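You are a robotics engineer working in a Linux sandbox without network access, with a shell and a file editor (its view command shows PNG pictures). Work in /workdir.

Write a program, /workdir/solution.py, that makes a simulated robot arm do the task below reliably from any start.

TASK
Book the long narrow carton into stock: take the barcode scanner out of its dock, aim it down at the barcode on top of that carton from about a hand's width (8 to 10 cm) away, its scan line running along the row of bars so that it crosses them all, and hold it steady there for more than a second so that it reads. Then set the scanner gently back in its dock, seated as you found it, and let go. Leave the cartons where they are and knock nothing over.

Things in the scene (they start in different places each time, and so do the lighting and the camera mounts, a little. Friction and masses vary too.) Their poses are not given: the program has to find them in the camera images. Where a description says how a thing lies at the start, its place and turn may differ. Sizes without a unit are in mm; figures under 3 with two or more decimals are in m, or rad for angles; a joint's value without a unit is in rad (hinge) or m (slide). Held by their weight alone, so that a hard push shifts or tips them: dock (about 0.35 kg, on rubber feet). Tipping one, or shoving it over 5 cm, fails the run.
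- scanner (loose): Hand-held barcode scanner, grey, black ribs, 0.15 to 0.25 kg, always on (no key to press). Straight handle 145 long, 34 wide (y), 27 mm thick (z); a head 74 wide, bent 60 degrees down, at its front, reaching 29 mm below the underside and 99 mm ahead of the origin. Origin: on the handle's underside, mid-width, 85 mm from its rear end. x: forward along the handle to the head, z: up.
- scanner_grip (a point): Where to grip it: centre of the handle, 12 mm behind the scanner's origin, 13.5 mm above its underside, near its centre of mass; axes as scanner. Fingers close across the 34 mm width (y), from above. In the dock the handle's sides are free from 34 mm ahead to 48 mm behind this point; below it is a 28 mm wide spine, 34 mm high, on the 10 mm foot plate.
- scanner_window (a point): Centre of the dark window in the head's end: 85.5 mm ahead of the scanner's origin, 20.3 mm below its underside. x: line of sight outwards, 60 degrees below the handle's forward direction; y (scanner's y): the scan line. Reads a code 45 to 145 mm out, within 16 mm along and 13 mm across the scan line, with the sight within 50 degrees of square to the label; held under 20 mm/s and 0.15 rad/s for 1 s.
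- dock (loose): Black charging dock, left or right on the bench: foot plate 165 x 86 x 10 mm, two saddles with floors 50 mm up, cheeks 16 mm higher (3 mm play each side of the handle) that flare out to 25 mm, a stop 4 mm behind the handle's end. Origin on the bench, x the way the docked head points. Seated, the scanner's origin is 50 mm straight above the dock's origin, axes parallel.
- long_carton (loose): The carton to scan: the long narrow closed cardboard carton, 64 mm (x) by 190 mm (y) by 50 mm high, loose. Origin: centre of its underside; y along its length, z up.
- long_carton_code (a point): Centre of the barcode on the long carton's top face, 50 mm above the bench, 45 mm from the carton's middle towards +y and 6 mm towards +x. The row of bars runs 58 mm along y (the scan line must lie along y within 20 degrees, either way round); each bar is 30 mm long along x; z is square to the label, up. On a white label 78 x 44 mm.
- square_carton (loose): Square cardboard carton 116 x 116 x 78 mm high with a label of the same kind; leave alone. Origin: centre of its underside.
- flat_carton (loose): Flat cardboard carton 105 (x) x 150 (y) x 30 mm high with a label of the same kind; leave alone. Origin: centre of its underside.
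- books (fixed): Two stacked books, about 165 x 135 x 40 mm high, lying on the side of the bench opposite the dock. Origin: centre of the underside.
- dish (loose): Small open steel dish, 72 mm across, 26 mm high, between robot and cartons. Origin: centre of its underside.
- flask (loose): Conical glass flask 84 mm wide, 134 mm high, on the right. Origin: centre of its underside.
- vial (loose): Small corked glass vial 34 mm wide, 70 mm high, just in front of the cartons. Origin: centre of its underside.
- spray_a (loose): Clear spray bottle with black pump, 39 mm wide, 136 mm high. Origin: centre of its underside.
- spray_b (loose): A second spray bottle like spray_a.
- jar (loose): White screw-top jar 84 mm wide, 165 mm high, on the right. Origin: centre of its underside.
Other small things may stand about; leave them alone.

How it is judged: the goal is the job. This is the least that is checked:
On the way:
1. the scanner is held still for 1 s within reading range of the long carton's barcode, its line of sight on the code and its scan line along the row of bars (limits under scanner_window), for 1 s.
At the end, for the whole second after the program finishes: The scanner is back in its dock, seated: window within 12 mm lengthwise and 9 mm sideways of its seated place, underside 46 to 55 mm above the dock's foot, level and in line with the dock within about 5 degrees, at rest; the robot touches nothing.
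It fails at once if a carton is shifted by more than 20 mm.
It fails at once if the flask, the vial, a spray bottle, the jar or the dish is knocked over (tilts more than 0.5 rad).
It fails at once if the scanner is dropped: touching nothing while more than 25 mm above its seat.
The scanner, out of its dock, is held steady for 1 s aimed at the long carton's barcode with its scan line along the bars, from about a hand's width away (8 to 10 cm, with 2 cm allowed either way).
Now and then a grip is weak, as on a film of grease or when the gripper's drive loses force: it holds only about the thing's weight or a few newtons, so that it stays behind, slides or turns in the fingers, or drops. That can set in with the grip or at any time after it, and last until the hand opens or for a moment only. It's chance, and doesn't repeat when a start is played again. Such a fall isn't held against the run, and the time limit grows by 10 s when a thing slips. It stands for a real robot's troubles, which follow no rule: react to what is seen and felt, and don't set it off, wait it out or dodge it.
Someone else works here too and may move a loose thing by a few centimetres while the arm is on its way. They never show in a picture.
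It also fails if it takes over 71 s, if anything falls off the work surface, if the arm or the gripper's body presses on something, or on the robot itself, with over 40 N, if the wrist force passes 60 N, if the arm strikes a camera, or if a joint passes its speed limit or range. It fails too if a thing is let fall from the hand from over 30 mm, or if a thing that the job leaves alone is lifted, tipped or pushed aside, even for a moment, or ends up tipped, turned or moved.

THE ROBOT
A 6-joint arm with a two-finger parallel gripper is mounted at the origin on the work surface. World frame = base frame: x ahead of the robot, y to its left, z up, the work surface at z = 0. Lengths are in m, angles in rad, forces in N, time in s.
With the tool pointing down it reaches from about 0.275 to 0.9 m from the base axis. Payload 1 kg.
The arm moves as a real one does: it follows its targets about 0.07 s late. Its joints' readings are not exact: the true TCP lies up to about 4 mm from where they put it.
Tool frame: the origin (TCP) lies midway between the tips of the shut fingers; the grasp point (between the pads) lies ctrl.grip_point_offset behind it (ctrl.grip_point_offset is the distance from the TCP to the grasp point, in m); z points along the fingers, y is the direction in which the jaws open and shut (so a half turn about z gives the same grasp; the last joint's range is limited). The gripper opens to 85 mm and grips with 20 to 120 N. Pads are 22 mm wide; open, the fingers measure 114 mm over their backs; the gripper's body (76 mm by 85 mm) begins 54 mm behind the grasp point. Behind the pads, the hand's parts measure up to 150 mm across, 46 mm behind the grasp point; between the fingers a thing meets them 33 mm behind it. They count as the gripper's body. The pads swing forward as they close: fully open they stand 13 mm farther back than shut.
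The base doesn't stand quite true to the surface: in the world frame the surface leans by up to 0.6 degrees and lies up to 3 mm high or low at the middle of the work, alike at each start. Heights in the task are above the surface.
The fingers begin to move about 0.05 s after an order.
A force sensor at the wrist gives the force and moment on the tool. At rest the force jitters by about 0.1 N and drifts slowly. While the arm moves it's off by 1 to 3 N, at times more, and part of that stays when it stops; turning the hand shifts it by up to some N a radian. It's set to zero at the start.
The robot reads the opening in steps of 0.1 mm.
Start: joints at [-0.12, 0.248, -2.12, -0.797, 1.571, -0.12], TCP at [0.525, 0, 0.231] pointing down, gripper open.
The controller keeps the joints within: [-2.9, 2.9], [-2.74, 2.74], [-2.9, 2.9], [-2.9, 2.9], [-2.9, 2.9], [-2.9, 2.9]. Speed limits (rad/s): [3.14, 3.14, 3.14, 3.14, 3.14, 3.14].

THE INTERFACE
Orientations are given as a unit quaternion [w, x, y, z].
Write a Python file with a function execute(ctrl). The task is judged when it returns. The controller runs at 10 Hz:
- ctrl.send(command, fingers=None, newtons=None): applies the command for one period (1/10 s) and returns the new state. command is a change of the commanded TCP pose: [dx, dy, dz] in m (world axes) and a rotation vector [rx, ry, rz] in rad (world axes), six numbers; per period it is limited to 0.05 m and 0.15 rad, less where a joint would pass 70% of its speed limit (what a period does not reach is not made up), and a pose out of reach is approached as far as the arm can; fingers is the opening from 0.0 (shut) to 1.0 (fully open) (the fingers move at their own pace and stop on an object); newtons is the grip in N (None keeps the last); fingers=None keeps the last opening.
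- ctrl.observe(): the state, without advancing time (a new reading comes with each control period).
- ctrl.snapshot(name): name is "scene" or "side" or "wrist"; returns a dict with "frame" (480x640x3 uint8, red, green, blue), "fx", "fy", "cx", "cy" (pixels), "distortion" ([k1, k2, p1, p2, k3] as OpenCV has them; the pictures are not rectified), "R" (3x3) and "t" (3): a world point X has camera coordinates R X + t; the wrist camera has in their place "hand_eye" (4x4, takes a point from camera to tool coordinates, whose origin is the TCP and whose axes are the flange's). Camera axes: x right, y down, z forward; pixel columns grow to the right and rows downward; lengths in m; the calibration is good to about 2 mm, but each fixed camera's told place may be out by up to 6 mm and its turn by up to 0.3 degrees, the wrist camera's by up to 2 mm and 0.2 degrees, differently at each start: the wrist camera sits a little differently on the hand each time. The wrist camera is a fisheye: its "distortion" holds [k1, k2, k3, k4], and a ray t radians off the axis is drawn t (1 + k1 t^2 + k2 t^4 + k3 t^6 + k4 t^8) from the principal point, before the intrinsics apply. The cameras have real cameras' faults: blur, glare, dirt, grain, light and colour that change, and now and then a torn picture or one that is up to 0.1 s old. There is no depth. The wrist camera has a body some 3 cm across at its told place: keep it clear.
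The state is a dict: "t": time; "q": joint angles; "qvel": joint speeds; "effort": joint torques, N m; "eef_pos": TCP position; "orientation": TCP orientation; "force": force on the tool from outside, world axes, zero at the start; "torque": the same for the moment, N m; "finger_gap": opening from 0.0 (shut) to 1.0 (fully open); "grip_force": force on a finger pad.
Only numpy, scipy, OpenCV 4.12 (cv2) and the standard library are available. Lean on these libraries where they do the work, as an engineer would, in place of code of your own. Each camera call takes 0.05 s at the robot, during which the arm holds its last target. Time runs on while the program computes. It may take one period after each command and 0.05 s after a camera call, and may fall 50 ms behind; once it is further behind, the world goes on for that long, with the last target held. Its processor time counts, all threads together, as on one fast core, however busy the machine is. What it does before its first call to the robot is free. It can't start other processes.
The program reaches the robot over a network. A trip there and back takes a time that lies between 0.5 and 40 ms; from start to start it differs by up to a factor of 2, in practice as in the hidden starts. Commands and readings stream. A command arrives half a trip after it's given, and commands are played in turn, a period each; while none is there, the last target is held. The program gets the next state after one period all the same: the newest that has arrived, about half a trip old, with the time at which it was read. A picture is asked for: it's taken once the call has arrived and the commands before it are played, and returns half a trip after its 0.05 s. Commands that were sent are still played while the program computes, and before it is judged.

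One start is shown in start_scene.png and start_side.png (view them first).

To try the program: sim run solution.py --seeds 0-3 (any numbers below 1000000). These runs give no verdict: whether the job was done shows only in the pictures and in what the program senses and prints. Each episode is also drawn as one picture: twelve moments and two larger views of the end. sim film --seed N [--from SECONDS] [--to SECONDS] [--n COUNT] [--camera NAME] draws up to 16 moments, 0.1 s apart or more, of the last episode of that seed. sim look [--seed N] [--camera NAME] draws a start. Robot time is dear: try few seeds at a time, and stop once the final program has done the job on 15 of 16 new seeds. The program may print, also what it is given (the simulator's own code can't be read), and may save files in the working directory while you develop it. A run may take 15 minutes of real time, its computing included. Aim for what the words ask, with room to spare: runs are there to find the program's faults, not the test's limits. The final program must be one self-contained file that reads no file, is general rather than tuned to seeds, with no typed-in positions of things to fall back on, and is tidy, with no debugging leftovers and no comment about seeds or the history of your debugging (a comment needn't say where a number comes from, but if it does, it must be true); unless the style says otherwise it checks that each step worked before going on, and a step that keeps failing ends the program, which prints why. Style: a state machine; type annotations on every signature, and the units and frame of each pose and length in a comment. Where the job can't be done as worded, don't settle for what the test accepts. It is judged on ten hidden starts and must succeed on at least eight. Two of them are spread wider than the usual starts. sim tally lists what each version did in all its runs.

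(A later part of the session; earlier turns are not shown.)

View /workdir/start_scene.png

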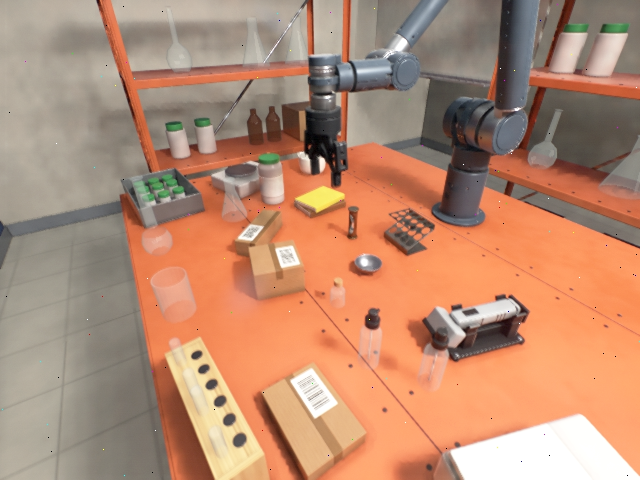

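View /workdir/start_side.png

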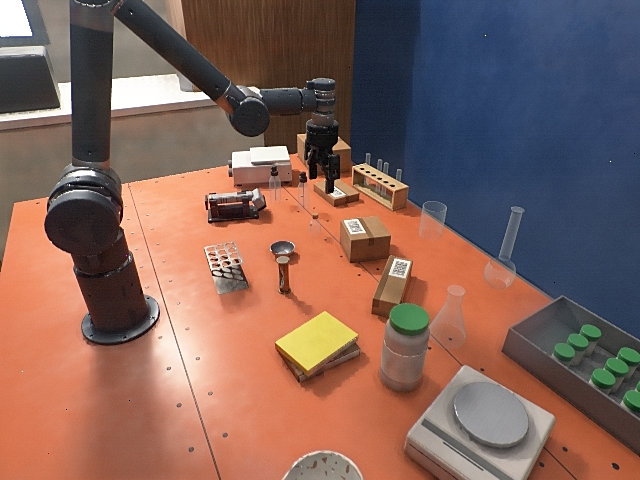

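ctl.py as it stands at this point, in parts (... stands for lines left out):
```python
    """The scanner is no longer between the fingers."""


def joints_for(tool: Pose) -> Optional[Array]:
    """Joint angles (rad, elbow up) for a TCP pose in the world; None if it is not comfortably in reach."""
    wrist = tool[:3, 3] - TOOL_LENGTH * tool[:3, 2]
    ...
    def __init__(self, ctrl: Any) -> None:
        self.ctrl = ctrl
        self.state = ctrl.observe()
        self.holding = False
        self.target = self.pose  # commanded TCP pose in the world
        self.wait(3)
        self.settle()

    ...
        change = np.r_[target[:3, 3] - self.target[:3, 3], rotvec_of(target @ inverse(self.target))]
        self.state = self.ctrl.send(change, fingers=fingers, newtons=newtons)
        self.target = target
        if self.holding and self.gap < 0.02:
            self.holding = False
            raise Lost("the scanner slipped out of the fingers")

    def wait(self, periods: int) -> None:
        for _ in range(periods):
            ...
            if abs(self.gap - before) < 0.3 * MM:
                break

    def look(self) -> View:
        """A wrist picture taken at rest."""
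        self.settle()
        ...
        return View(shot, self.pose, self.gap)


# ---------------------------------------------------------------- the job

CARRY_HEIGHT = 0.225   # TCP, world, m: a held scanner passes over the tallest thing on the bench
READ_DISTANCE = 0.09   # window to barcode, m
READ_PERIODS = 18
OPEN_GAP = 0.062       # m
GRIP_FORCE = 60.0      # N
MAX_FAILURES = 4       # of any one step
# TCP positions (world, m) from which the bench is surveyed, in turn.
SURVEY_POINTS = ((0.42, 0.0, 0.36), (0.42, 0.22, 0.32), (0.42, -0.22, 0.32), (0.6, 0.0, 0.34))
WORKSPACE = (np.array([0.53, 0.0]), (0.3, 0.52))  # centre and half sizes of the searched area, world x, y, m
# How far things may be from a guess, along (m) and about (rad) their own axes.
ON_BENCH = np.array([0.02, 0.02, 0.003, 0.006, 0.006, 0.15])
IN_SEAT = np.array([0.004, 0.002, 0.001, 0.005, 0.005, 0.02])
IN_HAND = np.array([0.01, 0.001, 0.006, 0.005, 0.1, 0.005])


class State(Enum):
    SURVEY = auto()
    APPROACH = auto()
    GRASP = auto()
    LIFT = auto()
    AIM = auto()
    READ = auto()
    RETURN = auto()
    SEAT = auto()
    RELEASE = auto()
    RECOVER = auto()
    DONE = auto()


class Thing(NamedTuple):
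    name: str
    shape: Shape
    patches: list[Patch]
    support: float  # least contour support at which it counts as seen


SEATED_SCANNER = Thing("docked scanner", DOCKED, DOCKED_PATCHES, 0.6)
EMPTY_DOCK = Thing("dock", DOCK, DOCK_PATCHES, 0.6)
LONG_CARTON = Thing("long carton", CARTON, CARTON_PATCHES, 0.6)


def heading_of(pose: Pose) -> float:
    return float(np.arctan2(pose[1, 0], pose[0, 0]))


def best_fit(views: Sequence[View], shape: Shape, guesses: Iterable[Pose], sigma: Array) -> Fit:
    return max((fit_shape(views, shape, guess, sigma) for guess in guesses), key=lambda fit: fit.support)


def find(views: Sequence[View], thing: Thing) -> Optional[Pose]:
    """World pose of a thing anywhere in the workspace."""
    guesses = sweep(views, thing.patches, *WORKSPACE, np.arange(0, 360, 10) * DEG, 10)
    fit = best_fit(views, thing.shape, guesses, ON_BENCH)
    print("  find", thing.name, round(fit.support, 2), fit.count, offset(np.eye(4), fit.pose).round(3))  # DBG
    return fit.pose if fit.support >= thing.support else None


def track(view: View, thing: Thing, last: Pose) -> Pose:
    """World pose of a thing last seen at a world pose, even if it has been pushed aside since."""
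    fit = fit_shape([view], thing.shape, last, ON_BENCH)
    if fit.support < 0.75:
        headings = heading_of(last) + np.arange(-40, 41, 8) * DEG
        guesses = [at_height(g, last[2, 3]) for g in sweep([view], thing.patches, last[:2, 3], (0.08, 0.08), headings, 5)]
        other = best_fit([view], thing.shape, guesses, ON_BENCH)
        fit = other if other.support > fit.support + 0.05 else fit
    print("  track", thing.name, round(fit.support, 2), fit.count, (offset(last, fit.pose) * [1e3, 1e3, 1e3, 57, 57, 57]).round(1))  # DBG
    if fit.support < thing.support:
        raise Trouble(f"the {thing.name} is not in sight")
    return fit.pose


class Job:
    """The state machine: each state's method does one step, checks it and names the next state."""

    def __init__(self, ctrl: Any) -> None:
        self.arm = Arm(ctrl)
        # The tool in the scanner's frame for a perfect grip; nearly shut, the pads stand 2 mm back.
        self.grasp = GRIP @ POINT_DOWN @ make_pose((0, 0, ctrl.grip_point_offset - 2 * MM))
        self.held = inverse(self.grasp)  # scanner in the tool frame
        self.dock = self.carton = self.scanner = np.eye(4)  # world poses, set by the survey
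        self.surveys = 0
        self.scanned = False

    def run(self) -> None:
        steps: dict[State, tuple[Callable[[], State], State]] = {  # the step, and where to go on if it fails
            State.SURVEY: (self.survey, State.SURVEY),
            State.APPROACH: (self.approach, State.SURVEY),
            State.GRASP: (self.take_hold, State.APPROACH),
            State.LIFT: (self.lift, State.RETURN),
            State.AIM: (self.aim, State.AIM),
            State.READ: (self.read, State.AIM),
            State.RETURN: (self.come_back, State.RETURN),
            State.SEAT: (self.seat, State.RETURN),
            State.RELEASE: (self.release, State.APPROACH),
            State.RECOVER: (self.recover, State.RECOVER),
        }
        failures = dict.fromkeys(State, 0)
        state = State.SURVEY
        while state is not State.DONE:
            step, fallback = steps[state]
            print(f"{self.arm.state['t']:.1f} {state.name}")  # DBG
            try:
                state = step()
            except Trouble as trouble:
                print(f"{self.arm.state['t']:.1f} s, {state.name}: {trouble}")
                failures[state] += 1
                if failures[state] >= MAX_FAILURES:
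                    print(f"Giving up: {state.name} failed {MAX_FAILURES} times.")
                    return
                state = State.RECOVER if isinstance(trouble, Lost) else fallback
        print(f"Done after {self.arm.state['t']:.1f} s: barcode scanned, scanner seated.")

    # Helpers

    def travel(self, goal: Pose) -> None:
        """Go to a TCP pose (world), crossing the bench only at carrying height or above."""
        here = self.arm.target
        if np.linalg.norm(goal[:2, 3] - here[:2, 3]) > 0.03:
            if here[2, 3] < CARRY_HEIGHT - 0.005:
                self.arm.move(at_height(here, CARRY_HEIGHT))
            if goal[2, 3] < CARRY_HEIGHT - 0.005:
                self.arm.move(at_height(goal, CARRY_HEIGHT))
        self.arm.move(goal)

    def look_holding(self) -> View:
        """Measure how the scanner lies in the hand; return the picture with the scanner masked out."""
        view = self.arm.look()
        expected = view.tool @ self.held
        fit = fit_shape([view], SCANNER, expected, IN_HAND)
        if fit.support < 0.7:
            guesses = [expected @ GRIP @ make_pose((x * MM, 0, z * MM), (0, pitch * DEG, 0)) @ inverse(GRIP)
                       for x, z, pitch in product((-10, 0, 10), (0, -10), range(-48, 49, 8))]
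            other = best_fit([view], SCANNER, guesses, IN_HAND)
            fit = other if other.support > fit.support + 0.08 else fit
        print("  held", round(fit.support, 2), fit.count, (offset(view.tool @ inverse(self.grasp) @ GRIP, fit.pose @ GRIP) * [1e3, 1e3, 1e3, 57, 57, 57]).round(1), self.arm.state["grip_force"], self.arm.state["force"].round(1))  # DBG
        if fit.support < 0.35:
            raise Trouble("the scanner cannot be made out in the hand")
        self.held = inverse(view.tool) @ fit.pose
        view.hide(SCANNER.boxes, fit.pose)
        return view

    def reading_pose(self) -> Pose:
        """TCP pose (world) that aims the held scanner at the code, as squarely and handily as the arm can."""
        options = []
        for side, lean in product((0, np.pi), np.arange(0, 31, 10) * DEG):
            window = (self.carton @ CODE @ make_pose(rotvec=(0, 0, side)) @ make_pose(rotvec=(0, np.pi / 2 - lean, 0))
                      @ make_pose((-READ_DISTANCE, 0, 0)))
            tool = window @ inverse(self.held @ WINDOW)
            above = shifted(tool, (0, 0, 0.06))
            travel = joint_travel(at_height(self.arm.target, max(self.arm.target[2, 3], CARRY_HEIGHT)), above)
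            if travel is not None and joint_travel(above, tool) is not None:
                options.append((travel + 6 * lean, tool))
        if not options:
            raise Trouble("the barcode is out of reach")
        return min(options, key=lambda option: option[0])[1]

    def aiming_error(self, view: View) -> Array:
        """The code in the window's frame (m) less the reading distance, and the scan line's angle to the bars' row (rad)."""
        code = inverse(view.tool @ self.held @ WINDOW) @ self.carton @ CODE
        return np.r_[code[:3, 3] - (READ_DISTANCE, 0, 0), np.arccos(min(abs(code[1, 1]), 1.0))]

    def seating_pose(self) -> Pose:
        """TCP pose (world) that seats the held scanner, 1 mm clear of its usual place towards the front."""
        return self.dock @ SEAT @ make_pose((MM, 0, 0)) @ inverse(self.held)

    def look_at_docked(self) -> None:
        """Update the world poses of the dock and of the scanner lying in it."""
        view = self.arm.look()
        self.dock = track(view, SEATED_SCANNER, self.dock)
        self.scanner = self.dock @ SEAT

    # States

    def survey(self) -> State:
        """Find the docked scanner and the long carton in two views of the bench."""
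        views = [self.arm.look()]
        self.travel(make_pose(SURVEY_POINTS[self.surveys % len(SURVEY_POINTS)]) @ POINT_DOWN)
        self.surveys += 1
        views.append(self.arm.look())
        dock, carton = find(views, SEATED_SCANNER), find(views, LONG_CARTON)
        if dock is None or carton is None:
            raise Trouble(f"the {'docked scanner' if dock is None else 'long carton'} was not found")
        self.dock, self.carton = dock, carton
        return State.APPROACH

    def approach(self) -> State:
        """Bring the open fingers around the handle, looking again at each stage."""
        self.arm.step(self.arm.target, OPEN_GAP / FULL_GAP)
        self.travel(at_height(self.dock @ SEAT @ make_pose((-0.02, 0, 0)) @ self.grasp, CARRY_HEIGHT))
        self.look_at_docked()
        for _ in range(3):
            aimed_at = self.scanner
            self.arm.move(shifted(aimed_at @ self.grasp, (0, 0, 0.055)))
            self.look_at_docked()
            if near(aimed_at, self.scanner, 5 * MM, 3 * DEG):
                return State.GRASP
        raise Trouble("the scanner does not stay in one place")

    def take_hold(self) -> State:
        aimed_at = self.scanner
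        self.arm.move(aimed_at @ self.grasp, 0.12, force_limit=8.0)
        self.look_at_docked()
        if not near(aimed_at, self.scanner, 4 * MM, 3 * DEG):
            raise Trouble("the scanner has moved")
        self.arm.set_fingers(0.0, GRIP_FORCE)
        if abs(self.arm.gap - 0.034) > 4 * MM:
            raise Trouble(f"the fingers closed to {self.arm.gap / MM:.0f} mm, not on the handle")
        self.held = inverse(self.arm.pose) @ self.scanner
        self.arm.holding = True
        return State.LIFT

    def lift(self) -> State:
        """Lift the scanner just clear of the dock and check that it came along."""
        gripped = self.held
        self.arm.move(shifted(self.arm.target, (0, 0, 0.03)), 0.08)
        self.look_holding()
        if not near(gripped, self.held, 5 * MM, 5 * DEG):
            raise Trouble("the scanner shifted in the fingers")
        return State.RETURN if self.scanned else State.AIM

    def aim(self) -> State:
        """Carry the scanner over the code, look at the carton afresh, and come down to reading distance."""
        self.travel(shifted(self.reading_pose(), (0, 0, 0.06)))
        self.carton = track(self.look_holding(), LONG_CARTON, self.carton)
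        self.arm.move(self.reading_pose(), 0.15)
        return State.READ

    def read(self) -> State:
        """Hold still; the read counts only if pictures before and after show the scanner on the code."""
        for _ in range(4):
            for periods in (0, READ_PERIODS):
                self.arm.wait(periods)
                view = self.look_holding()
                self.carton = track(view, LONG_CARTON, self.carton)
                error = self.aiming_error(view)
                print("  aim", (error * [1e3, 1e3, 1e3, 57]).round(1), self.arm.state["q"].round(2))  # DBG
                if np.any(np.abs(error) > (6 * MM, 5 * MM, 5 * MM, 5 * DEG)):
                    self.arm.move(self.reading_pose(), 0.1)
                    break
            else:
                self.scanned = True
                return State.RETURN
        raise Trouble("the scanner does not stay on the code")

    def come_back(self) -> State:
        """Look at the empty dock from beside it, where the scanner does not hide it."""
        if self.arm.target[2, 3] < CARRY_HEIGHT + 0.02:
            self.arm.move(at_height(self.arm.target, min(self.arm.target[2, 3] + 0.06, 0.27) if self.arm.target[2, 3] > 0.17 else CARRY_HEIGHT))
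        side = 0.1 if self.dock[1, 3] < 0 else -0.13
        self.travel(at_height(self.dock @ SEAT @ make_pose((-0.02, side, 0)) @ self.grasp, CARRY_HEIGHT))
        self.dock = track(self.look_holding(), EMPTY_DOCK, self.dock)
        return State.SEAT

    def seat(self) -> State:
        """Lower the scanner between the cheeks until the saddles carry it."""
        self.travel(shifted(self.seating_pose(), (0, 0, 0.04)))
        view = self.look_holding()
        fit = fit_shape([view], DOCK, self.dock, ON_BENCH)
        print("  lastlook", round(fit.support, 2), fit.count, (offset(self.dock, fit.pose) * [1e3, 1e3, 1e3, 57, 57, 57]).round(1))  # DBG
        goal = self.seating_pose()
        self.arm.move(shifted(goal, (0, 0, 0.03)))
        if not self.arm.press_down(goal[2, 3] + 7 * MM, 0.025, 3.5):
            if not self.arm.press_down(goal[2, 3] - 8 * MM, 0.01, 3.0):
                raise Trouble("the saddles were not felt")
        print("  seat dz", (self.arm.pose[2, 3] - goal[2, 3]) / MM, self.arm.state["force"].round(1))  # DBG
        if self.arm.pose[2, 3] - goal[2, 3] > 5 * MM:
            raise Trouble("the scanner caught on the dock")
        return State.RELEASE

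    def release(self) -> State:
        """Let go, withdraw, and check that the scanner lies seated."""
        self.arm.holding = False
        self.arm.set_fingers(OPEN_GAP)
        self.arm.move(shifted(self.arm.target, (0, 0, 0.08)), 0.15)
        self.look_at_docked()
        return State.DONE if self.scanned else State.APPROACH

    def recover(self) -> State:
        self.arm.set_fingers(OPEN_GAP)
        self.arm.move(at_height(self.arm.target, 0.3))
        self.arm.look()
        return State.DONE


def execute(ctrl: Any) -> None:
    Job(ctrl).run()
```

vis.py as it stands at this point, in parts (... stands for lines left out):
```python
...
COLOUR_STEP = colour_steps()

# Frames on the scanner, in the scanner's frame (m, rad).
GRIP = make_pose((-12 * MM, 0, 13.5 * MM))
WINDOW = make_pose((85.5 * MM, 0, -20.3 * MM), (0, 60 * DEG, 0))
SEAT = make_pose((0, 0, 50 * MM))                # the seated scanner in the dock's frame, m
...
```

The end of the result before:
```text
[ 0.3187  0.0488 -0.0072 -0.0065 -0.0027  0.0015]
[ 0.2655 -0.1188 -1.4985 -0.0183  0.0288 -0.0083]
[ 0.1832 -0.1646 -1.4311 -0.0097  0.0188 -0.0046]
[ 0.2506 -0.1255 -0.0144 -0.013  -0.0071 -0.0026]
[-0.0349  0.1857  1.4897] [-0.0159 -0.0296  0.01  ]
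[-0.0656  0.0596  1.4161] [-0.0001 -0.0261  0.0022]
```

```bash
cd /workdir; python3 - <<'E'
s=open('ctl.py').read()
a=s.index('# ---------------------------------------------------------------- the job')
s=s[:a]+'''# ---------------------------------------------------------------- the job

CLEARANCE = 0.2        # world height, m, above which hand and scanner pass over everything on the bench
READ_DISTANCE = 0.09   # window to barcode, m
READ_PERIODS = 18
OPEN_GAP = 0.06        # m
HANDLE_WIDTH = 0.034   # m
GRIP_FORCE = 60.0      # N
MAX_FAILURES = 4       # of any one step
# TCP positions (world, m) from which the bench is surveyed, in turn.
SURVEY_POINTS = ((0.42, 0.0, 0.36), (0.42, 0.22, 0.32), (0.42, -0.22, 0.32), (0.6, 0.0, 0.34))
WORKSPACE = (np.array([0.53, 0.0]), (0.3, 0.52))  # centre and half sizes of the searched area, world x, y, m
# How far a thing may be from a guess, along (m) and about (rad) its own axes.
ON_BENCH = np.array([0.02, 0.02, 0.003, 0.006, 0.006, 0.15])
IN_DOCK = np.array([0.01, 0.005, 0.004, 0.02, 0.03, 0.05])
IN_HAND = np.array([0.01, 0.001, 0.006, 0.005, 0.1, 0.005])
FALLEN = np.array([0.02, 0.02, 0.02, 0.2, 0.2, 0.2])


class State(Enum):
    SURVEY = auto()
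    APPROACH = auto()
    GRASP = auto()
    LIFT = auto()
    AIM = auto()
    READ = auto()
    RETURN = auto()
    SEAT = auto()
    RELEASE = auto()
    RECOVER = auto()
    DONE = auto()


class Thing(NamedTuple):
    name: str
    shape: Shape
    patches: list[Patch]


SEATED_SCANNER = Thing("docked scanner", DOCKED, DOCKED_PATCHES)
EMPTY_DOCK = Thing("dock", DOCK, DOCK_PATCHES)
LONG_CARTON = Thing("long carton", CARTON, CARTON_PATCHES)
SEEN = 0.6  # least contour support at which a thing counts as seen


def heading_of(pose: Pose) -> float:
    """Direction of a world pose's x axis about the vertical, rad."""
    return float(np.arctan2(pose[1, 0], pose[0, 0]))


def best_fit(views: Sequence[View], shape: Shape, guesses: Iterable[Pose], sigma: Array) -> Fit:
    return max((fit_shape(views, shape, guess, sigma) for guess in guesses), key=lambda fit: fit.support)


def find(views: Sequence[View], thing: Thing) -> Pose:
    """World pose of a thing anywhere in the workspace, from all views together or else from one of them."""
    for some in [views] + [[view] for view in reversed(views)]:
        guesses = sweep(some, thing.patches, *WORKSPACE, np.arange(0, 360, 10) * DEG, 12)
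        fit = best_fit(some, thing.shape, guesses, ON_BENCH)
        print("  find", thing.name, round(fit.support, 2), fit.count, offset(np.eye(4), fit.pose).round(3).tolist())  # DBG
        if fit.support >= (SEEN if len(some) > 1 else 0.72):
            return fit.pose
    raise Trouble(f"the {thing.name} was not found")


def track(view: View, thing: Thing, last: Pose) -> Pose:
    """World pose of a thing last seen at a world pose, even if it has been pushed aside since."""
    fit = fit_shape([view], thing.shape, last, ON_BENCH)
    if fit.support < 0.8:
        headings = heading_of(last) + np.arange(-40, 41, 8) * DEG
        guesses = sweep([view], thing.patches, last[:2, 3], (0.08, 0.08), headings, 6)
        other = best_fit([view], thing.shape, [at_height(guess, last[2, 3]) for guess in guesses], ON_BENCH)
        fit = other if other.support > fit.support + 0.05 else fit
    print("  track", thing.name, round(fit.support, 2), fit.count, (offset(last, fit.pose) * [1e3, 1e3, 1e3, 57, 57, 57]).round(1))  # DBG
    if fit.support < SEEN:
        raise Trouble(f"the {thing.name} is not in sight")
    return fit.pose


def find_loose_scanner(views: Sequence[View], centre: Array) -> Pose:
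    """World pose of a scanner lying on the bench or on some low thing, near centre (world x, y, m)."""
    fits = []
    for base in (0, 45):  # height of what it lies on, mm
        for place in sweep(views, loose_patches(base), centre, (0.25, 0.25), np.arange(0, 360, 10) * DEG, 4):
            guesses = [shifted(place @ rest, (0, 0, base * MM)) for rest in RESTING_POSES]
            fits += [fit_shape(views, SCANNER, guess, FALLEN, (12, 9, 7, 5)) for guess in guesses]
    fits.sort(key=lambda fit: -fit.support)
    fit = best_fit(views, SCANNER, [fit.pose for fit in fits[:4]], FALLEN)
    print("  loose", round(fit.support, 2), fit.count, fit.pose[:3, 3].round(3), Rotation.from_matrix(fit.pose[:3, :3]).as_euler("xyz", degrees=True).round())  # DBG
    if fit.support < 0.5:
        raise Trouble("the scanner was not found")
    return fit.pose


class Job:
    """The state machine: each state's method does one step, checks it and names the next state."""

    def __init__(self, ctrl: Any) -> None:
        self.arm = Arm(ctrl)
        # The tool in the scanner's frame for a perfect grip; on the handle the pads stand 2 mm back.
        self.grasp = GRIP @ POINT_DOWN @ make_pose((0, 0, ctrl.grip_point_offset - 2 * MM))
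        self.held = inverse(self.grasp)  # the scanner in the tool frame
        self.dock = self.carton = self.scanner = np.eye(4)  # world poses, set by the survey
        self.docked = True  # whether the scanner, when not held, lies in its dock
        self.scanned = False
        self.searches = 0

    def run(self) -> None:
        steps: dict[State, tuple[Callable[[], State], State]] = {  # the step, and where to go on if it fails
            State.SURVEY: (self.survey, State.SURVEY),
            State.APPROACH: (self.approach, State.RECOVER),
            State.GRASP: (self.take_hold, State.APPROACH),
            State.LIFT: (self.lift, State.APPROACH),
            State.AIM: (self.aim, State.AIM),
            State.READ: (self.read, State.AIM),
            State.RETURN: (self.come_back, State.RETURN),
            State.SEAT: (self.seat, State.RETURN),
            State.RELEASE: (self.release, State.RECOVER),
            State.RECOVER: (self.recover, State.RECOVER),
        }
        failures = dict.fromkeys(State, 0)
        state = State.SURVEY
        while state is not State.DONE:
            step, fallback = steps[state]
            print(f"{self.arm.state['t']:.1f} {state.name}")  # DBG
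            try:
                state = step()
            except Trouble as trouble:
                print(f"{self.arm.state['t']:.1f} s, {state.name}: {trouble}")
                failures[state] += 1
                if failures[state] >= MAX_FAILURES:
                    print(f"Giving up: {state.name} failed {MAX_FAILURES} times.")
                    return
                state = {Lost: State.RECOVER, Slipping: State.RETURN}.get(type(trouble), fallback)
        print(f"Done after {self.arm.state['t']:.1f} s: held on the barcode, scanner seated.")

    # Helpers

    def raised(self, tool: Pose) -> Pose:
        """A TCP pose (world) lifted, if need be, until hand and scanner clear everything on the bench."""
        lowest = transform(tool @ self.held, SCANNER.points)[:, 2].min() - 6 * MM if self.arm.holding else tool[2, 3]
        return shifted(tool, (0, 0, max(0.0, CLEARANCE - min(lowest, tool[2, 3]))))

    def travel(self, goal: Pose) -> None:
        """Go to a TCP pose (world), crossing the bench only at a clear height."""
        here = self.arm.target
        if np.linalg.norm(goal[:2, 3] - here[:2, 3]) > 0.03 or np.linalg.norm(offset(here, goal)[3:]) > 0.3:
            for end, via in ((here, self.raised(here)), (goal, self.raised(goal))):
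                if via[2, 3] - end[2, 3] > 5 * MM:
                    self.arm.move(via)
        self.arm.move(goal)

    def look_holding(self, must_stay: bool = False) -> View:
        """Measure how the scanner lies in the hand; return the picture with the scanner masked out."""
        view = self.arm.look()
        expected = view.tool @ self.held
        fit = fit_shape([view], SCANNER, expected, IN_HAND)
        if fit.support < 0.7:
            pads = view.tool @ inverse(self.grasp) @ GRIP
            guesses = [pads @ make_pose((0, 0, z * MM), (0, pitch * DEG, 0)) @ make_pose((x * MM, 0, 0)) @ inverse(GRIP)
                       for x, z, pitch in product((-8, 4, 16), (0, -14), range(-48, 49, 8))]
            other = best_fit([view], SCANNER, guesses, IN_HAND)
            fit = other if other.support > fit.support + 0.08 else fit
        print("  held", round(fit.support, 2), fit.count, (offset(view.tool @ inverse(self.grasp) @ GRIP, fit.pose @ GRIP) * [1e3, 1e3, 1e3, 57, 57, 57]).round(1), round(self.arm.state["grip_force"]), self.arm.state["force"].round(1))  # DBG
        if fit.support < 0.35:
            raise Trouble("the scanner cannot be made out in the hand")
        if not near(expected, fit.pose, 2.5 * MM, 2 * DEG):
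            self.held = inverse(view.tool) @ fit.pose
        if must_stay and not near(expected, fit.pose, 5 * MM, 4 * DEG):
            raise Slipping("the scanner shifted in the fingers")
        view.hide(SCANNER.boxes, fit.pose)
        return view

    def look_at_scanner(self) -> None:
        """Update the world pose of the scanner where it lies, and of the dock if it lies there."""
        view = self.arm.look()
        if self.docked:
            both = track(view, SEATED_SCANNER, self.dock)
            fit = fit_shape([view], SCANNER, both @ SEAT, IN_DOCK)
            view.hide(SCANNER.boxes, fit.pose)
            dock = fit_shape([view], DOCK, both, ON_BENCH)
            self.dock = dock.pose if dock.support >= SEEN and dock.count >= 80 else both
            print("  in dock", round(fit.support, 2), round(dock.support, 2), dock.count, (offset(self.dock @ SEAT, fit.pose) * [1e3, 1e3, 1e3, 57, 57, 57]).round(1))  # DBG
        else:
            fit = fit_shape([view], SCANNER, self.scanner, FALLEN / 4)
            print("  lying", round(fit.support, 2), (offset(self.scanner, fit.pose) * [1e3, 1e3, 1e3, 57, 57, 57]).round(1))  # DBG
        if fit.support < 0.5:
            raise Trouble("the scanner is not where it was")
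        self.scanner = fit.pose

    def is_seated(self) -> bool:
        """Whether the scanner was last seen lying in its seat, with room to spare."""
        error = offset(self.dock @ SEAT, self.scanner)
        return bool(np.all(np.abs(error) <= (6 * MM, 5 * MM, 3.5 * MM, 3 * DEG, 3 * DEG, 3.5 * DEG)))

    def reading_pose(self) -> Pose:
        """TCP pose (world) that aims the held scanner at the code, as squarely and handily as the arm can."""
        options = []
        for side, lean in product((0, np.pi), np.arange(0, 31, 10) * DEG):
            window = (self.carton @ CODE @ make_pose(rotvec=(0, 0, side)) @ make_pose(rotvec=(0, np.pi / 2 - lean, 0))
                      @ make_pose((-READ_DISTANCE, 0, 0)))
            tool = window @ inverse(self.held @ WINDOW)
            above = self.raised(tool)
            travel = joint_travel(self.raised(self.arm.target), above)
            if travel is not None and joint_travel(above, tool) is not None:
                options.append((travel + 6 * lean, tool))
        if not options:
            raise Trouble("the barcode is out of reach")
        return min(options, key=lambda option: option[0])[1]

    def is_aimed(self, view: View) -> bool:
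        """Whether the code lies on the line of sight at reading distance, its row along the scan line."""
        code = inverse(view.tool @ self.held @ WINDOW) @ self.carton @ CODE  # in the window's frame
        print("  aim", (code[:3, 3] * 1e3).round(1), round(np.degrees(np.arccos(min(1, abs(code[1, 1])))), 1), "lean", round(np.degrees(np.arccos(min(1, abs(code[0, 2])))), 1), self.arm.state["q"].round(2))  # DBG
        return bool(np.abs(code[:3, 3] - (READ_DISTANCE, 0, 0)).max() <= 5 * MM and abs(code[1, 1]) >= np.cos(5 * DEG))

    def seating_pose(self) -> Pose:
        """TCP pose (world) at which the held scanner is seated."""
        return self.dock @ SEAT @ inverse(self.held)

    # States

    def survey(self) -> State:
        """Find the docked scanner and the long carton in two views of the bench."""
        views = [self.arm.look()]
        self.travel(make_pose(SURVEY_POINTS[self.searches % len(SURVEY_POINTS)]) @ POINT_DOWN)
        self.searches += 1
        views.append(self.arm.look())
        self.dock, self.carton = find(views, SEATED_SCANNER), find(views, LONG_CARTON)
        self.scanner = self.dock @ SEAT
        self.arm.step(self.arm.target, OPEN_GAP / FULL_GAP)
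        return State.APPROACH

    def approach(self) -> State:
        """Bring the open fingers above the handle, looking again at each stage."""
        self.travel(self.raised(self.scanner @ make_pose((-0.02, 0, 0)) @ self.grasp))
        self.look_at_scanner()
        for _ in range(3):
            aimed_at = self.scanner
            self.arm.move(aimed_at @ make_pose((0, 0, 0.055)) @ self.grasp, force_limit=10.0)
            self.look_at_scanner()
            if near(aimed_at, self.scanner, 6 * MM, 4 * DEG):
                return State.GRASP
        raise Trouble("the scanner does not stay in one place")

    def take_hold(self) -> State:
        """Lower the fingers around the handle and close them."""
        aimed_at = self.scanner
        self.arm.move(aimed_at @ self.grasp, 0.1, force_limit=6.0)
        self.look_at_scanner()
        if not near(aimed_at, self.scanner, 4 * MM, 3 * DEG):
            raise Trouble("the scanner has moved")
        self.arm.set_fingers(0.0, GRIP_FORCE)
        gap, force = self.arm.gap, self.arm.state["grip_force"]
        if abs(gap - HANDLE_WIDTH) > 4 * MM or force < GRIP_FORCE / 2:
            self.arm.set_fingers(OPEN_GAP)
            raise Trouble(f"no firm grip on the handle ({gap / MM:.0f} mm, {force:.0f} N)")
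        self.held = inverse(self.arm.pose) @ self.scanner
        self.arm.holding = True
        return State.LIFT

    def lift(self) -> State:
        """Lift the scanner a little; if it does not come along properly, set it back and let go."""
        start = self.arm.target
        self.arm.move(shifted(start, (0, 0, 0.018)), 0.06)
        try:
            self.look_holding(must_stay=True)
        except Lost:
            raise
        except Trouble as trouble:
            self.arm.press_down(start[2, 3], 0.025, 3.5)
            self.arm.let_go(OPEN_GAP)
            raise Trouble(str(trouble)) from None
        return State.RETURN if self.scanned else State.AIM

    def aim(self) -> State:
        """Carry the scanner over the code, look at the carton afresh, and come down to reading distance."""
        self.travel(self.raised(self.reading_pose()))
        self.carton = track(self.look_holding(must_stay=True), LONG_CARTON, self.carton)
        self.travel(self.reading_pose())
        return State.READ

    def read(self) -> State:
        """Hold still; it counts only if the pictures before and after show the scanner on the code."""
        for _ in range(3):
            for periods in (0, READ_PERIODS):
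                self.arm.wait(periods)
                view = self.look_holding(must_stay=True)
                self.carton = track(view, LONG_CARTON, self.carton)
                if not self.is_aimed(view):
                    self.travel(self.reading_pose())
                    break
            else:
                self.scanned = True
                return State.RETURN
        raise Trouble("the scanner does not stay on the code")

    def come_back(self) -> State:
        """Look at the empty dock from beside it, where the scanner does not hide it."""
        aside = 0.11 if self.dock[1, 3] < 0 else -0.145  # along the dock's y, m
        self.travel(self.raised(self.dock @ SEAT @ make_pose((-0.03, aside, 0)) @ self.grasp))
        seen = track(self.look_holding(), EMPTY_DOCK, self.dock)
        if not near(seen, self.dock, 2.5 * MM, 1.5 * DEG):
            self.dock = seen
        return State.SEAT

    def seat(self) -> State:
        """Lower the scanner between the cheeks until the saddles carry it."""
        self.travel(shifted(self.seating_pose(), (0, 0, 0.04)))
        fit = fit_shape([self.look_holding()], DOCK, self.dock, ON_BENCH)
        print("  lastlook", round(fit.support, 2), fit.count, (offset(self.dock, fit.pose) * [1e3, 1e3, 1e3, 57, 57, 57]).round(1))  # DBG
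        if fit.count >= 20 and (fit.support < 0.3 or not near(fit.pose, self.dock, 6 * MM, 4 * DEG)):
            raise Trouble("the dock is not where it was")
        goal = self.seating_pose()
        self.arm.move(shifted(goal, (0, 0, 0.03)), force_limit=8.0)
        if not (self.arm.press_down(goal[2, 3] + 7 * MM, 0.025, 3.5) or self.arm.press_down(goal[2, 3] - 10 * MM, 0.01, 3.0)):
            print("The saddles were not felt.")
        print("  seat dz", round((self.arm.pose[2, 3] - goal[2, 3]) / MM, 1), self.arm.state["force"].round(1))  # DBG
        if self.arm.pose[2, 3] - goal[2, 3] > 6 * MM:
            raise Trouble("the scanner caught on the dock")
        return State.RELEASE

    def release(self) -> State:
        """Let go, withdraw, and check that the scanner lies seated."""
        self.arm.let_go(OPEN_GAP)
        self.docked = True
        self.arm.move(shifted(self.arm.target, (0, 0, 0.1)), 0.2)
        self.look_at_scanner()
        if not self.is_seated():
            raise Trouble("the scanner is not seated")
        return State.DONE if self.scanned else State.APPROACH

    def recover(self) -> State:
        """Find the scanner again, in its dock or wherever it has fallen."""
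        self.arm.let_go(OPEN_GAP)
        self.arm.move(self.raised(self.arm.target))
        centre = self.arm.last_held[:2]
        bearing = np.arctan2(centre[1], centre[0])
        reach = np.clip(np.linalg.norm(centre) - 0.04, 0.36, 0.7)
        views = []
        for side in (-0.06, 0.06):
            self.searches += 1
            place = make_pose(rotvec=(0, 0, bearing)) @ make_pose((reach, side, 0.24 + 0.025 * (self.searches % 4)))
            self.arm.move(place @ POINT_DOWN)
            views.append(self.arm.look())
        self.scanner = find_loose_scanner(views, centre)
        self.docked = near(self.scanner, self.dock @ SEAT, 8 * MM, 5 * DEG)
        if self.scanner[2, 2] < np.cos(40 * DEG):
            raise Trouble("the scanner has fallen over and cannot be gripped across its handle")
        return State.APPROACH


def execute(ctrl: Any) -> None:
    Job(ctrl).run()
'''
s=s.replace('''def joints_for(''','''class Slipping(Trouble):
    """The scanner is still held, but has moved between the fingers."""


def joints_for(''',1)
s=s.replace('''        if self.holding and self.gap < 0.02:
            self.holding = False
            raise Lost("the scanner slipped out of the fingers")
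''','''        if self.holding:
            self.last_held = self.state["eef_pos"]
            if self.gap < 0.02:
                self.holding = False
                raise Lost("the scanner slipped out of the fingers")
''')
s=s.replace('''        self.holding = False
        self.target = self.pose  #''','''        self.holding = False
        self.last_held = self.state["eef_pos"]  # where the TCP last held the scanner, world, m
        self.target = self.pose  #''')
s=s.replace('''    def look(self)''','''    def let_go(self, gap: float) -> None:
        """Open the fingers to a gap, m."""
        self.holding = False
        self.set_fingers(gap)

    def look(self)''')
open('ctl.py','w').write(s)
s=open('vis.py').read()
s=s.replace("GRIP = make_pose((-12 * MM, 0, 13.5 * MM))","GRIP = make_pose((0, 0, 13.5 * MM))  # on the free part of the handle, close to where it balances")
s+='''

def loose_patches(base: float) -> list[Patch]:
    """The scanner out of its dock, lying on something of height base, mm."""
    return [Patch(Shade.GREY, (-75, 55), (-10, 10), base + 35, 1.0), Patch(Shade.GREY, (58, 80), (-30, 30), base + 35, 0.3),
            Patch(Shade.GREY, (-80, 40), (26, 42), base + 35, -0.5), Patch(Shade.GREY, (-80, 40), (-42, -26), base + 35, -0.5),
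            Patch(Shade.GREY, (-112, -96), (-15, 15), base + 35, -0.2), Patch(Shade.GREY, (108, 124), (-30, 30), base + 35, -0.2)]


# How the scanner can lie on a level surface at z = 0 (m, rad): upright, on either side, on its back.
RESTING_POSES = [make_pose((0, 0, 15 * MM), (0, -10 * DEG, 0))] + [
    make_pose((0, 0, height * MM), (0, -pitch * DEG, 0)) @ make_pose(rotvec=(roll * DEG, 0, 0)) @ inverse(GRIP)
    for roll, pitch, height in ((90, 8, 29), (-90, 8, 29), (180, 0, 14))]
'''
open('vis.py','w').write(s)
E
cat vis.py ctl.py > full.py; cat full.py rec.py > dev.py; sim run dev.py --seeds 2,8,11,23,30,31
```

```text
seed 2: ran (28.07 s, 0.93 s of it while the program computed)
  peaks (forces smoothed over 0.04 s; joint_speed as a share of its limit): {'wrist_N': 6.49, 'joint_speed': 0.36}
  printed:
    data/run_003_94e0.pkl
    0.5 SURVEY
      find docked scanner 0.91 638 [0.35, -0.28, -0.002, 0.003, -0.002, -0.254]
      find long carton 0.77 498 [0.548, 0.166, 0.001, -0.002, 0.002, 2.111]
    3.5 APPROACH
      track docked scanner 0.95 340 [ 1.6 -2.  -0.8 -0.1  0.   0.4]
      in dock 0.94 0.98 152 [-0.1 -0.   0.1 -0.1 -0.1 -0.1]
      track docked scanner 0.92 257 [-0.7  0.4  0.2 -0.  -0.1 -0. ]
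      in dock 0.92 0.96 75 [-0.  -0.  -0.   0.  -0.2 -0.1]
    6.6 GRASP
      track docked scanner 0.87 241 [-0.   0.   0.6  0.1 -0.1  0.1]
      in dock 0.88 0.89 44 [-0.1  0.1 -0.5 -0.1 -0.4 -0.1]
    8.3 LIFT
      held 0.91 133 [-0.8 -0.5 -0.2 -0.  -0.5  0. ] 62 [ 0.1 -0.2 -2.2]
    9.2 AIM
      held 0.87 133 [-0.7 -0.4 -0.3 -0.1 -0.5 -0. ] 62 [-0.1 -0.6 -2.4]
      track long carton 0.87 250 [ 2.6  0.6 -0.6 -0.   0.   0.1]
    13.9 READ
      held 0.77 133 [-0.5 -0.3  0.1 -0.  -0.1  0. ] 62 [-0.2 -0.1 -2.4]
      track long carton 0.79 165 [ 0.4 -0.   0.5 -0.  -0.   0.6]
      aim [89.2 -0.6 -0.1] 0.6 lean 0.0 [ 0.09  0.33 -2.08 -0.59  2.04  1.06]
      held 0.88 133 [-0.7 -0.4 -0.5 -0.1 -0.5 -0. ] 62 [-0.  -0.1 -2.1]
      track long carton 0.86 166 [-0.3  0.  -0.1  0.   0.  -0.5]
      aim [89.3 -0.4 -0.1] 0.2 lean 0.0 [ 0.09  0.33 -2.08 -0.59  2.04  1.06]
    16.4 RETURN
      held 0.88 133 [-0.7 -0.6  0.5 -0.  -0.3  0. ] 62 [-0.2 -0.1 -2.1]
      track dock 0.96 216 [ 0.2 -0.1  0.1  0.  -0.1 -0.5]
    19.8 SEAT
      held 0.92 133 [-0.8 -0.5 -0.1 -0.  -0.5  0. ] 62 [-0.1 -0.5 -2.1]
      lastlook 1.0 32 [ 0.   0.2  0.5 -0.  -0.  -0.1]
      seat dz -0.5 [-1.5  1.1  5.7]
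    24.9 RELEASE
      track docked scanner 0.89 361 [ 1.9 -0.7 -0.2  0.3  0.1 -0.3]
      in dock 0.93 0.93 115 [ 1.3 -1.1 -0.5  0.1  0.2 -0.4]
    Done after 26.7 s: held on the barcode, scanner seated.
seed 8: ran (28.17 s, 0.92 s of it while the program computed)
  peaks (forces smoothed over 0.04 s; joint_speed as a share of its limit): {'wrist_N': 6.25, 'joint_speed': 0.31}
  printed:
    data/run_003_9005.pkl
    0.5 SURVEY
      find docked scanner 0.87 643 [0.356, -0.292, -0.002, 0.001, -0.002, 0.167]
      find long carton 0.89 500 [0.71, 0.058, 0.003, 0.0, -0.0, 1.81]
    3.5 APPROACH
      track docked scanner 0.95 385 [ 1.7 -2.9 -0.1 -0.1  0.   0.2]
      in dock 0.96 0.98 152 [-0.7  0.1 -1.6  0.  -0.2 -0. ]
      track docked scanner 0.94 255 [-1.3  0.7 -0.9 -0.  -0.   0. ]
      in dock 0.95 0.95 72 [ 0.  -0.1 -0.6 -0.3 -0.2 -0. ]
    7.0 GRASP
      track docked scanner 0.85 210 [ 0.1  0.3 -0.1  0.  -0.1 -0.1]
      in dock 0.91 0.92 38 [-0.2 -0.1 -0.8 -0.3 -0.7 -0. ]
    8.7 LIFT
      held 0.92 133 [-0.7  0.6 -0.4  0.  -0.6 -0.1] 62 [ 0.3 -0.  -1.7]
    9.6 AIM
      held 0.82 133 [-0.3  0.6  0.6  0.1 -0.1 -0. ] 62 [ 2.   1.3 -1.6]
      track long carton 0.84 210 [ 1.  -1.4 -2.4  0.  -0.   0.3]
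    14.1 READ
      held 0.88 133 [-0.6  0.6 -0.5  0.1 -0.7 -0.1] 62 [ 1.9  1.2 -1.5]
      track long carton 0.95 172 [ 0.3  0.3 -0.  -0.1 -0.  -0.1]
      aim [91.1  1.5  1.4] 0.1 lean 0.2 [ 0.06  0.65 -1.76 -0.96  1.05 -1.78]
      held 0.88 133 [-0.6  0.6 -0.5  0.1 -0.7 -0.1] 62 [ 2.   1.2 -1.6]
      track long carton 0.98 172 [-0.  -0.  -0.  -0.1 -0.  -0. ]
      aim [90.9  1.4  0.8] 0.1 lean 0.1 [ 0.06  0.65 -1.76 -0.96  1.05 -1.78]
    16.6 RETURN
      held 0.89 133 [-0.6  0.5  0.   0.  -0.5 -0.1] 62 [ 0.4 -0.  -1.8]
      track dock 0.9 217 [-0.4 -0.8  0.5 -0.1 -0.  -0.2]
    19.8 SEAT
      held 0.92 133 [-0.6  0.6 -0.3  0.  -0.6 -0.1] 62 [-0.  -0.3 -1.7]
      lastlook 1.0 26 [ 0.  -0.3  0.   0.   0.   0. ]
      seat dz -0.6 [-0.5  0.7  4.8]
    25.0 RELEASE
      track docked scanner 0.91 370 [ 1.  -0.9 -0.   0.3  0.1 -0.2]
      in dock 0.96 0.94 121 [-0.3 -0.8 -1.7  0.1  0.2 -0.3]
    Done after 26.8 s: held on the barcode, scanner seated.
seed 11: ran (27.57 s, 0.92 s of it while the program computed)
  peaks (forces smoothed over 0.04 s; joint_speed as a share of its limit): {'wrist_N': 5.5, 'joint_speed': 0.34}
  printed:
    data/run_003_3de5.pkl
    0.5 SURVEY
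      find docked scanner 0.87 628 [0.379, -0.23, -0.002, 0.003, -0.0, -0.291]
      find long carton 0.86 500 [0.606, 0.217, 0.001, -0.001, -0.003, -2.764]
    3.4 APPROACH
      track docked scanner 0.95 342 [ 1.  -1.3 -0.7 -0.1  0.   0.4]
      in dock 0.95 0.96 157 [-0.5 -0.2 -1.1 -0.2 -0.1  0.1]
      track docked scanner 0.92 257 [-1.2  0.4 -0.7 -0.  -0.  -0. ]
      in dock 0.94 0.95 73 [ 0.   0.  -0.5 -0.1 -0.2 -0.1]
    6.4 GRASP
      track docked scanner 0.85 211 [ 0.   0.2  0.1  0.  -0.1 -0. ]
      in dock 0.89 0.93 38 [-0.2  0.  -0.8 -0.1 -0.7 -0.1]
    8.1 LIFT
      held 0.88 134 [-0.7 -0.6 -0.4 -0.  -0.8 -0.1] 62 [-0.   0.  -1.9]
    9.0 AIM
      held 0.75 134 [-1.  -0.4 -2.3 -0.1 -1.3 -0.1] 62 [ 0.7  0.1 -1.8]
      track long carton 0.87 250 [ 0.2 -0.8 -1.8  0.   0.   0.1]
    13.5 READ
      held 0.86 134 [-0.9 -0.4 -2.  -0.1 -1.4 -0.1] 62 [ 0.8  0.2 -1.7]
      track long carton 0.97 166 [ 0.3  0.2  0.6  0.   0.1 -0.1]
      aim [89.5 -0.1 -1.2] 0.1 lean 0.0 [ 0.19  0.59 -1.46  0.05  1.48 -0.16]
      held 0.76 134 [-1.  -0.4 -2.3 -0.1 -1.3 -0.1] 62 [ 0.8 -0.1 -1.7]
      track long carton 0.96 166 [ 0.  -0.2 -0.2  0.   0.   0. ]
      aim [89.3  0.  -0.7] 0.1 lean 0.1 [ 0.19  0.59 -1.46  0.05  1.48 -0.16]
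    15.9 RETURN
      held 0.91 144 [-0.7 -0.7 -0.1 -0.  -0.8 -0.1] 62 [-0.3 -0.1 -1.5]
      track dock 0.9 216 [-0.2  0.1  0.2 -0.  -0.  -0.3]
    19.2 SEAT
      held 0.88 134 [-0.8 -0.6 -0.9 -0.1 -1.  -0.1] 62 [-0.3  0.  -1.8]
      lastlook 0.99 33 [-0.   0.   0.9 -0.  -0.   0.2]
      seat dz -0.7 [-1.4  0.6  3.9]
    24.4 RELEASE
      track docked scanner 0.91 367 [ 2.1 -0.6  0.2  0.2  0.1 -0.1]
      in dock 0.95 0.94 119 [ 0.7 -0.8 -1.2 -0.   0.2 -0.2]
    Done after 26.2 s: held on the barcode, scanner seated.
seed 23: ran (27.67 s, 0.93 s of it while the program computed)
  peaks (forces smoothed over 0.04 s; joint_speed as a share of its limit): {'wrist_N': 7.89, 'joint_speed': 0.35}
  printed:
    data/run_003_95ec.pkl
    0.5 SURVEY
      find docked scanner 0.9 733 [0.368, -0.355, -0.001, 0.003, -0.001, -0.24]
      find long carton 0.65 500 [0.642, -0.183, -0.0, 0.001, -0.001, 2.908]
    3.5 APPROACH
      track docked scanner 0.93 341 [ 2.4 -1.7 -0.9 -0.1  0.   0.4]
      in dock 0.94 0.96 155 [ 0.1  0.1 -0.7 -0.1 -0.2  0.1]
      track docked scanner 0.93 253 [-0.3  0.5  0.  -0.  -0.1  0.1]
      in dock 0.94 0.98 73 [ 0.1 -0.1  0.3  0.   0.2  0. ]
    6.9 GRASP
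      track docked scanner 0.87 212 [-0.1  0.1  0.4  0.  -0.1 -0.1]
      in dock 0.93 0.91 41 [-0.  -0.  -0.2 -0.  -0.2 -0. ]
    8.8 LIFT
      held 0.92 133 [-0.3 -0.2  0.4  0.1  0.3 -0.1] 62 [ 0.  -0.5 -1.7]
    9.7 AIM
      held 0.9 133 [-0.1 -0.2  1.5  0.   0.7 -0.1] 62 [ 0.1 -0.  -2.6]
      track long carton 0.73 250 [-1.2 -0.7 -0.3  0.  -0.  -0.1]
    13.8 READ
      held 0.87 133 [-1.  -0.2 -0.5  0.  -0.9 -0.1] 62 [-0.3 -0.2 -2.1]
      track long carton 0.73 166 [ 0.4 -0.1  0.3  0.  -0.  -0.2]
      aim [89.8  0.5 -1.3] 0.1 lean 0.1 [-0.43  0.65 -1.36  0.09  1.47 -0.17]
      held 0.86 133 [-0.8 -0.2  0.2  0.1 -0.4 -0.1] 62 [-0.   0.  -2.5]
      track long carton 0.69 166 [-0.1 -0.1  0.2  0.  -0.   0.1]
      aim [89.1  0.  -0.7] 0.1 lean 0.1 [-0.43  0.65 -1.36  0.09  1.47 -0.17]
    16.2 RETURN
      held 0.85 133 [-0.7 -0.4  0.5  0.  -0.3 -0.1] 62 [ 0.2 -0.1 -1.9]
      track dock 0.95 217 [-0.6 -0.3 -0.  -0.  -0.1 -0.3]
    19.4 SEAT
      held 0.92 133 [-0.2 -0.2  0.5  0.1  0.4 -0.1] 62 [ 0.3 -0.4 -2.1]
      lastlook 0.99 33 [-0.   0.1  0.6 -0.  -0.   0.1]
      seat dz -0.2 [-1.1  1.3  6.5]
    24.5 RELEASE
      track docked scanner 0.9 364 [ 1.6 -0.8 -0.4  0.4  0.1 -0.2]
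      in dock 0.94 0.94 118 [ 1.3 -1.1 -0.8 -0.   0.3 -0.3]
    Done after 26.3 s: held on the barcode, scanner seated.
seed 30: ran (26.56 s, 0.91 s of it while the program computed)
  peaks (forces smoothed over 0.04 s; joint_speed as a share of its limit): {'wrist_N': 4.9, 'joint_speed': 0.4}
  printed:
    data/run_007_0e6d.pkl
    0.5 SURVEY
      find docked scanner 0.89 665 [0.388, -0.262, -0.003, 0.001, -0.003, 0.05]
      find long carton 0.86 500 [0.562, -0.146, -0.002, 0.003, -0.001, 0.447]
    3.4 APPROACH
      track docked scanner 0.94 385 [ 0.7 -2.5 -0.3  0.  -0.   0.2]
      in dock 0.95 0.94 154 [-0.1 -0.   0.2 -0.1 -0.1  0.1]
      track docked scanner 0.92 257 [-1.   0.2  0.3 -0.  -0.1  0.1]
      in dock 0.93 0.96 75 [ 0.  -0.  -0.1 -0.1 -0.2 -0.1]
    6.8 GRASP
      track docked scanner 0.84 241 [-0.3 -0.1  0.6  0.  -0.1  0. ]
      in dock 0.9 0.91 45 [-0.1  0.1 -0.6 -0.2 -0.5 -0.1]
    8.5 LIFT
      held 0.9 133 [-0.9 -0.1  0.  -0.  -0.5 -0.1] 62 [-0.2 -0.  -2.6]
    9.4 AIM
      held 0.9 133 [-0.9 -0.2 -0.5 -0.  -0.7 -0.1] 62 [-0.1 -0.1 -2.2]
      track long carton 0.82 209 [-0.4 -1.2 -0.4  0.1 -0.  -0.1]
    13.1 READ
      held 0.86 134 [-1.2 -0.2 -1.  -0.1 -1.  -0.1] 62 [ 0.1 -0.  -2.3]
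      track long carton 0.84 169 [-0.6  0.1 -0.   0.1 -0.1 -0.1]
      aim [89.7  0.2 -0.8] 0.1 lean 0.1 [-0.24  0.41 -1.83 -0.25  1.25 -0.62]
      held 0.89 134 [-1.  -0.2 -0.8 -0.1 -0.9 -0.1] 62 [ 0.1  0.1 -2.1]
      track long carton 0.86 169 [ 0.1  0.1  0.1  0.1 -0.1  0. ]
      aim [89.4  0.1 -0.8] 0.1 lean 0.2 [-0.24  0.41 -1.83 -0.25  1.25 -0.62]
    15.6 RETURN
      held 0.88 133 [-0.9 -0.2  0.3 -0.1 -0.5 -0.1] 62 [ 0.2 -0.  -2.4]
      track dock 0.93 215 [ 1.   0.4 -0.4 -0.  -0.1 -0.3]
    18.2 SEAT
      held 0.9 133 [-0.9 -0.1  0.  -0.  -0.6 -0.1] 62 [-0.2  0.  -2.5]
      lastlook 1.0 31 [ 0.   0.4  0.6 -0.  -0.  -0.1]
      seat dz -0.6 [-0.8  0.1  3.4]
    23.4 RELEASE
      track docked scanner 0.9 364 [ 2.1 -0.3 -0.2  0.3  0.1 -0.1]
      in dock 0.94 0.93 118 [ 0.4 -1.  -0.7 -0.1  0.2 -0.2]
    Done after 25.2 s: held on the barcode, scanner seated.
seed 31: ran (28.21 s, 0.88 s of it while the program computed)
  peaks (forces smoothed over 0.04 s; joint_speed as a share of its limit): {'wrist_N': 8.39, 'joint_speed': 0.32}
  printed:
    data/run_007_8191.pkl
    0.5 SURVEY
      find docked scanner 0.9 459 [0.353, 0.278, 0.001, -0.002, -0.002, -0.015]
      find long carton 0.92 500 [0.629, -0.252, -0.001, 0.001, -0.002, 1.575]
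    3.4 APPROACH
      track docked scanner 0.94 351 [-2.9  0.9 -1.1  0.1  0.1 -0.3]
      in dock 0.94 0.96 160 [-0.3 -0.4 -0.6 -0.1  0.1 -0.2]
      track docked scanner 0.92 257 [-0.6 -0.1 -0.6  0.1 -0.  -0.2]
      in dock 0.92 0.97 75 [-0.   0.  -0.4  0.1 -0.2 -0.1]
    6.7 GRASP
      track docked scanner 0.82 213 [ 0.3  0.  -0.3  0.1  0.   0.2]
      in dock 0.87 0.93 39 [-0.2 -0.1  0.4  0.2 -0.1 -0. ]
    8.4 LIFT
      held 0.86 144 [-0.2 -1.7  1.7  0.1  0.9  0.1] 62 [ 0.2 -0.2 -1.9]
    9.2 AIM
      held 0.88 145 [-0.8 -1.5 -0.4  0.1 -0.7  0.1] 62 [ 0.  -1.1 -2. ]
      track long carton 0.87 250 [ 0.9  2.5 -0.3  0.  -0.   0. ]
    13.9 READ
      held 0.89 145 [-0.9 -1.5 -0.6  0.1 -0.9  0.1] 62 [ 0.1 -1.  -1.7]
      track long carton 0.85 166 [ 0.2 -0.2 -0.3  0.   0.  -0. ]
      aim [90.2 -0.6 -0.3] 0.1 lean 0.1 [-0.57  0.53 -1.71 -0.36  2.01  0.94]
      held 0.89 145 [-0.9 -1.5 -0.5  0.  -0.8  0.1] 62 [ 0.3 -1.  -2.1]
      track long carton 0.82 166 [ 0.1  0.  -0.2  0.   0.   0. ]
      aim [90.1 -0.1 -0.2] 0.0 lean 0.1 [-0.57  0.53 -1.71 -0.36  2.    0.94]
    16.4 RETURN
      held 0.91 145 [-0.9 -1.6 -0.   0.1 -0.7  0.2] 62 [ 0.2  0.1 -2. ]
      track dock 0.96 226 [ 1.1  0.5 -0.4  0.1 -0.1  0.3]
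    19.8 SEAT
      held 0.85 145 [-0.9 -1.5 -0.3  0.1 -0.7  0.1] 62 [-0.2 -0.4 -1.5]
      lastlook 0.95 33 [-0.8  0.   0.8 -0.  -0.   0.6]
      seat dz 0.4 [-2.2 -1.4  7.2]
    25.1 RELEASE
      track docked scanner 0.91 356 [ 1.1 -0.3  0.6  0.2  0.1 -0.3]
      in dock 0.95 0.93 113 [ 0.8 -0.8 -1.2 -0.1  0.1 -0.6]
    Done after 26.9 s: held on the barcode, scanner seated.
seed 2 drawn, picture: /workdir/pics/film_11_2.png
seed 8 drawn, picture: /workdir/pics/film_11_8.png
seed 11 drawn, picture: /workdir/pics/film_11_11.png
seed 23 drawn, picture: /workdir/pics/film_11_23.png
seed 30 drawn, picture: /workdir/pics/film_11_30.png
seed 31 drawn, picture: /workdir/pics/film_11_31.png
6 run
```

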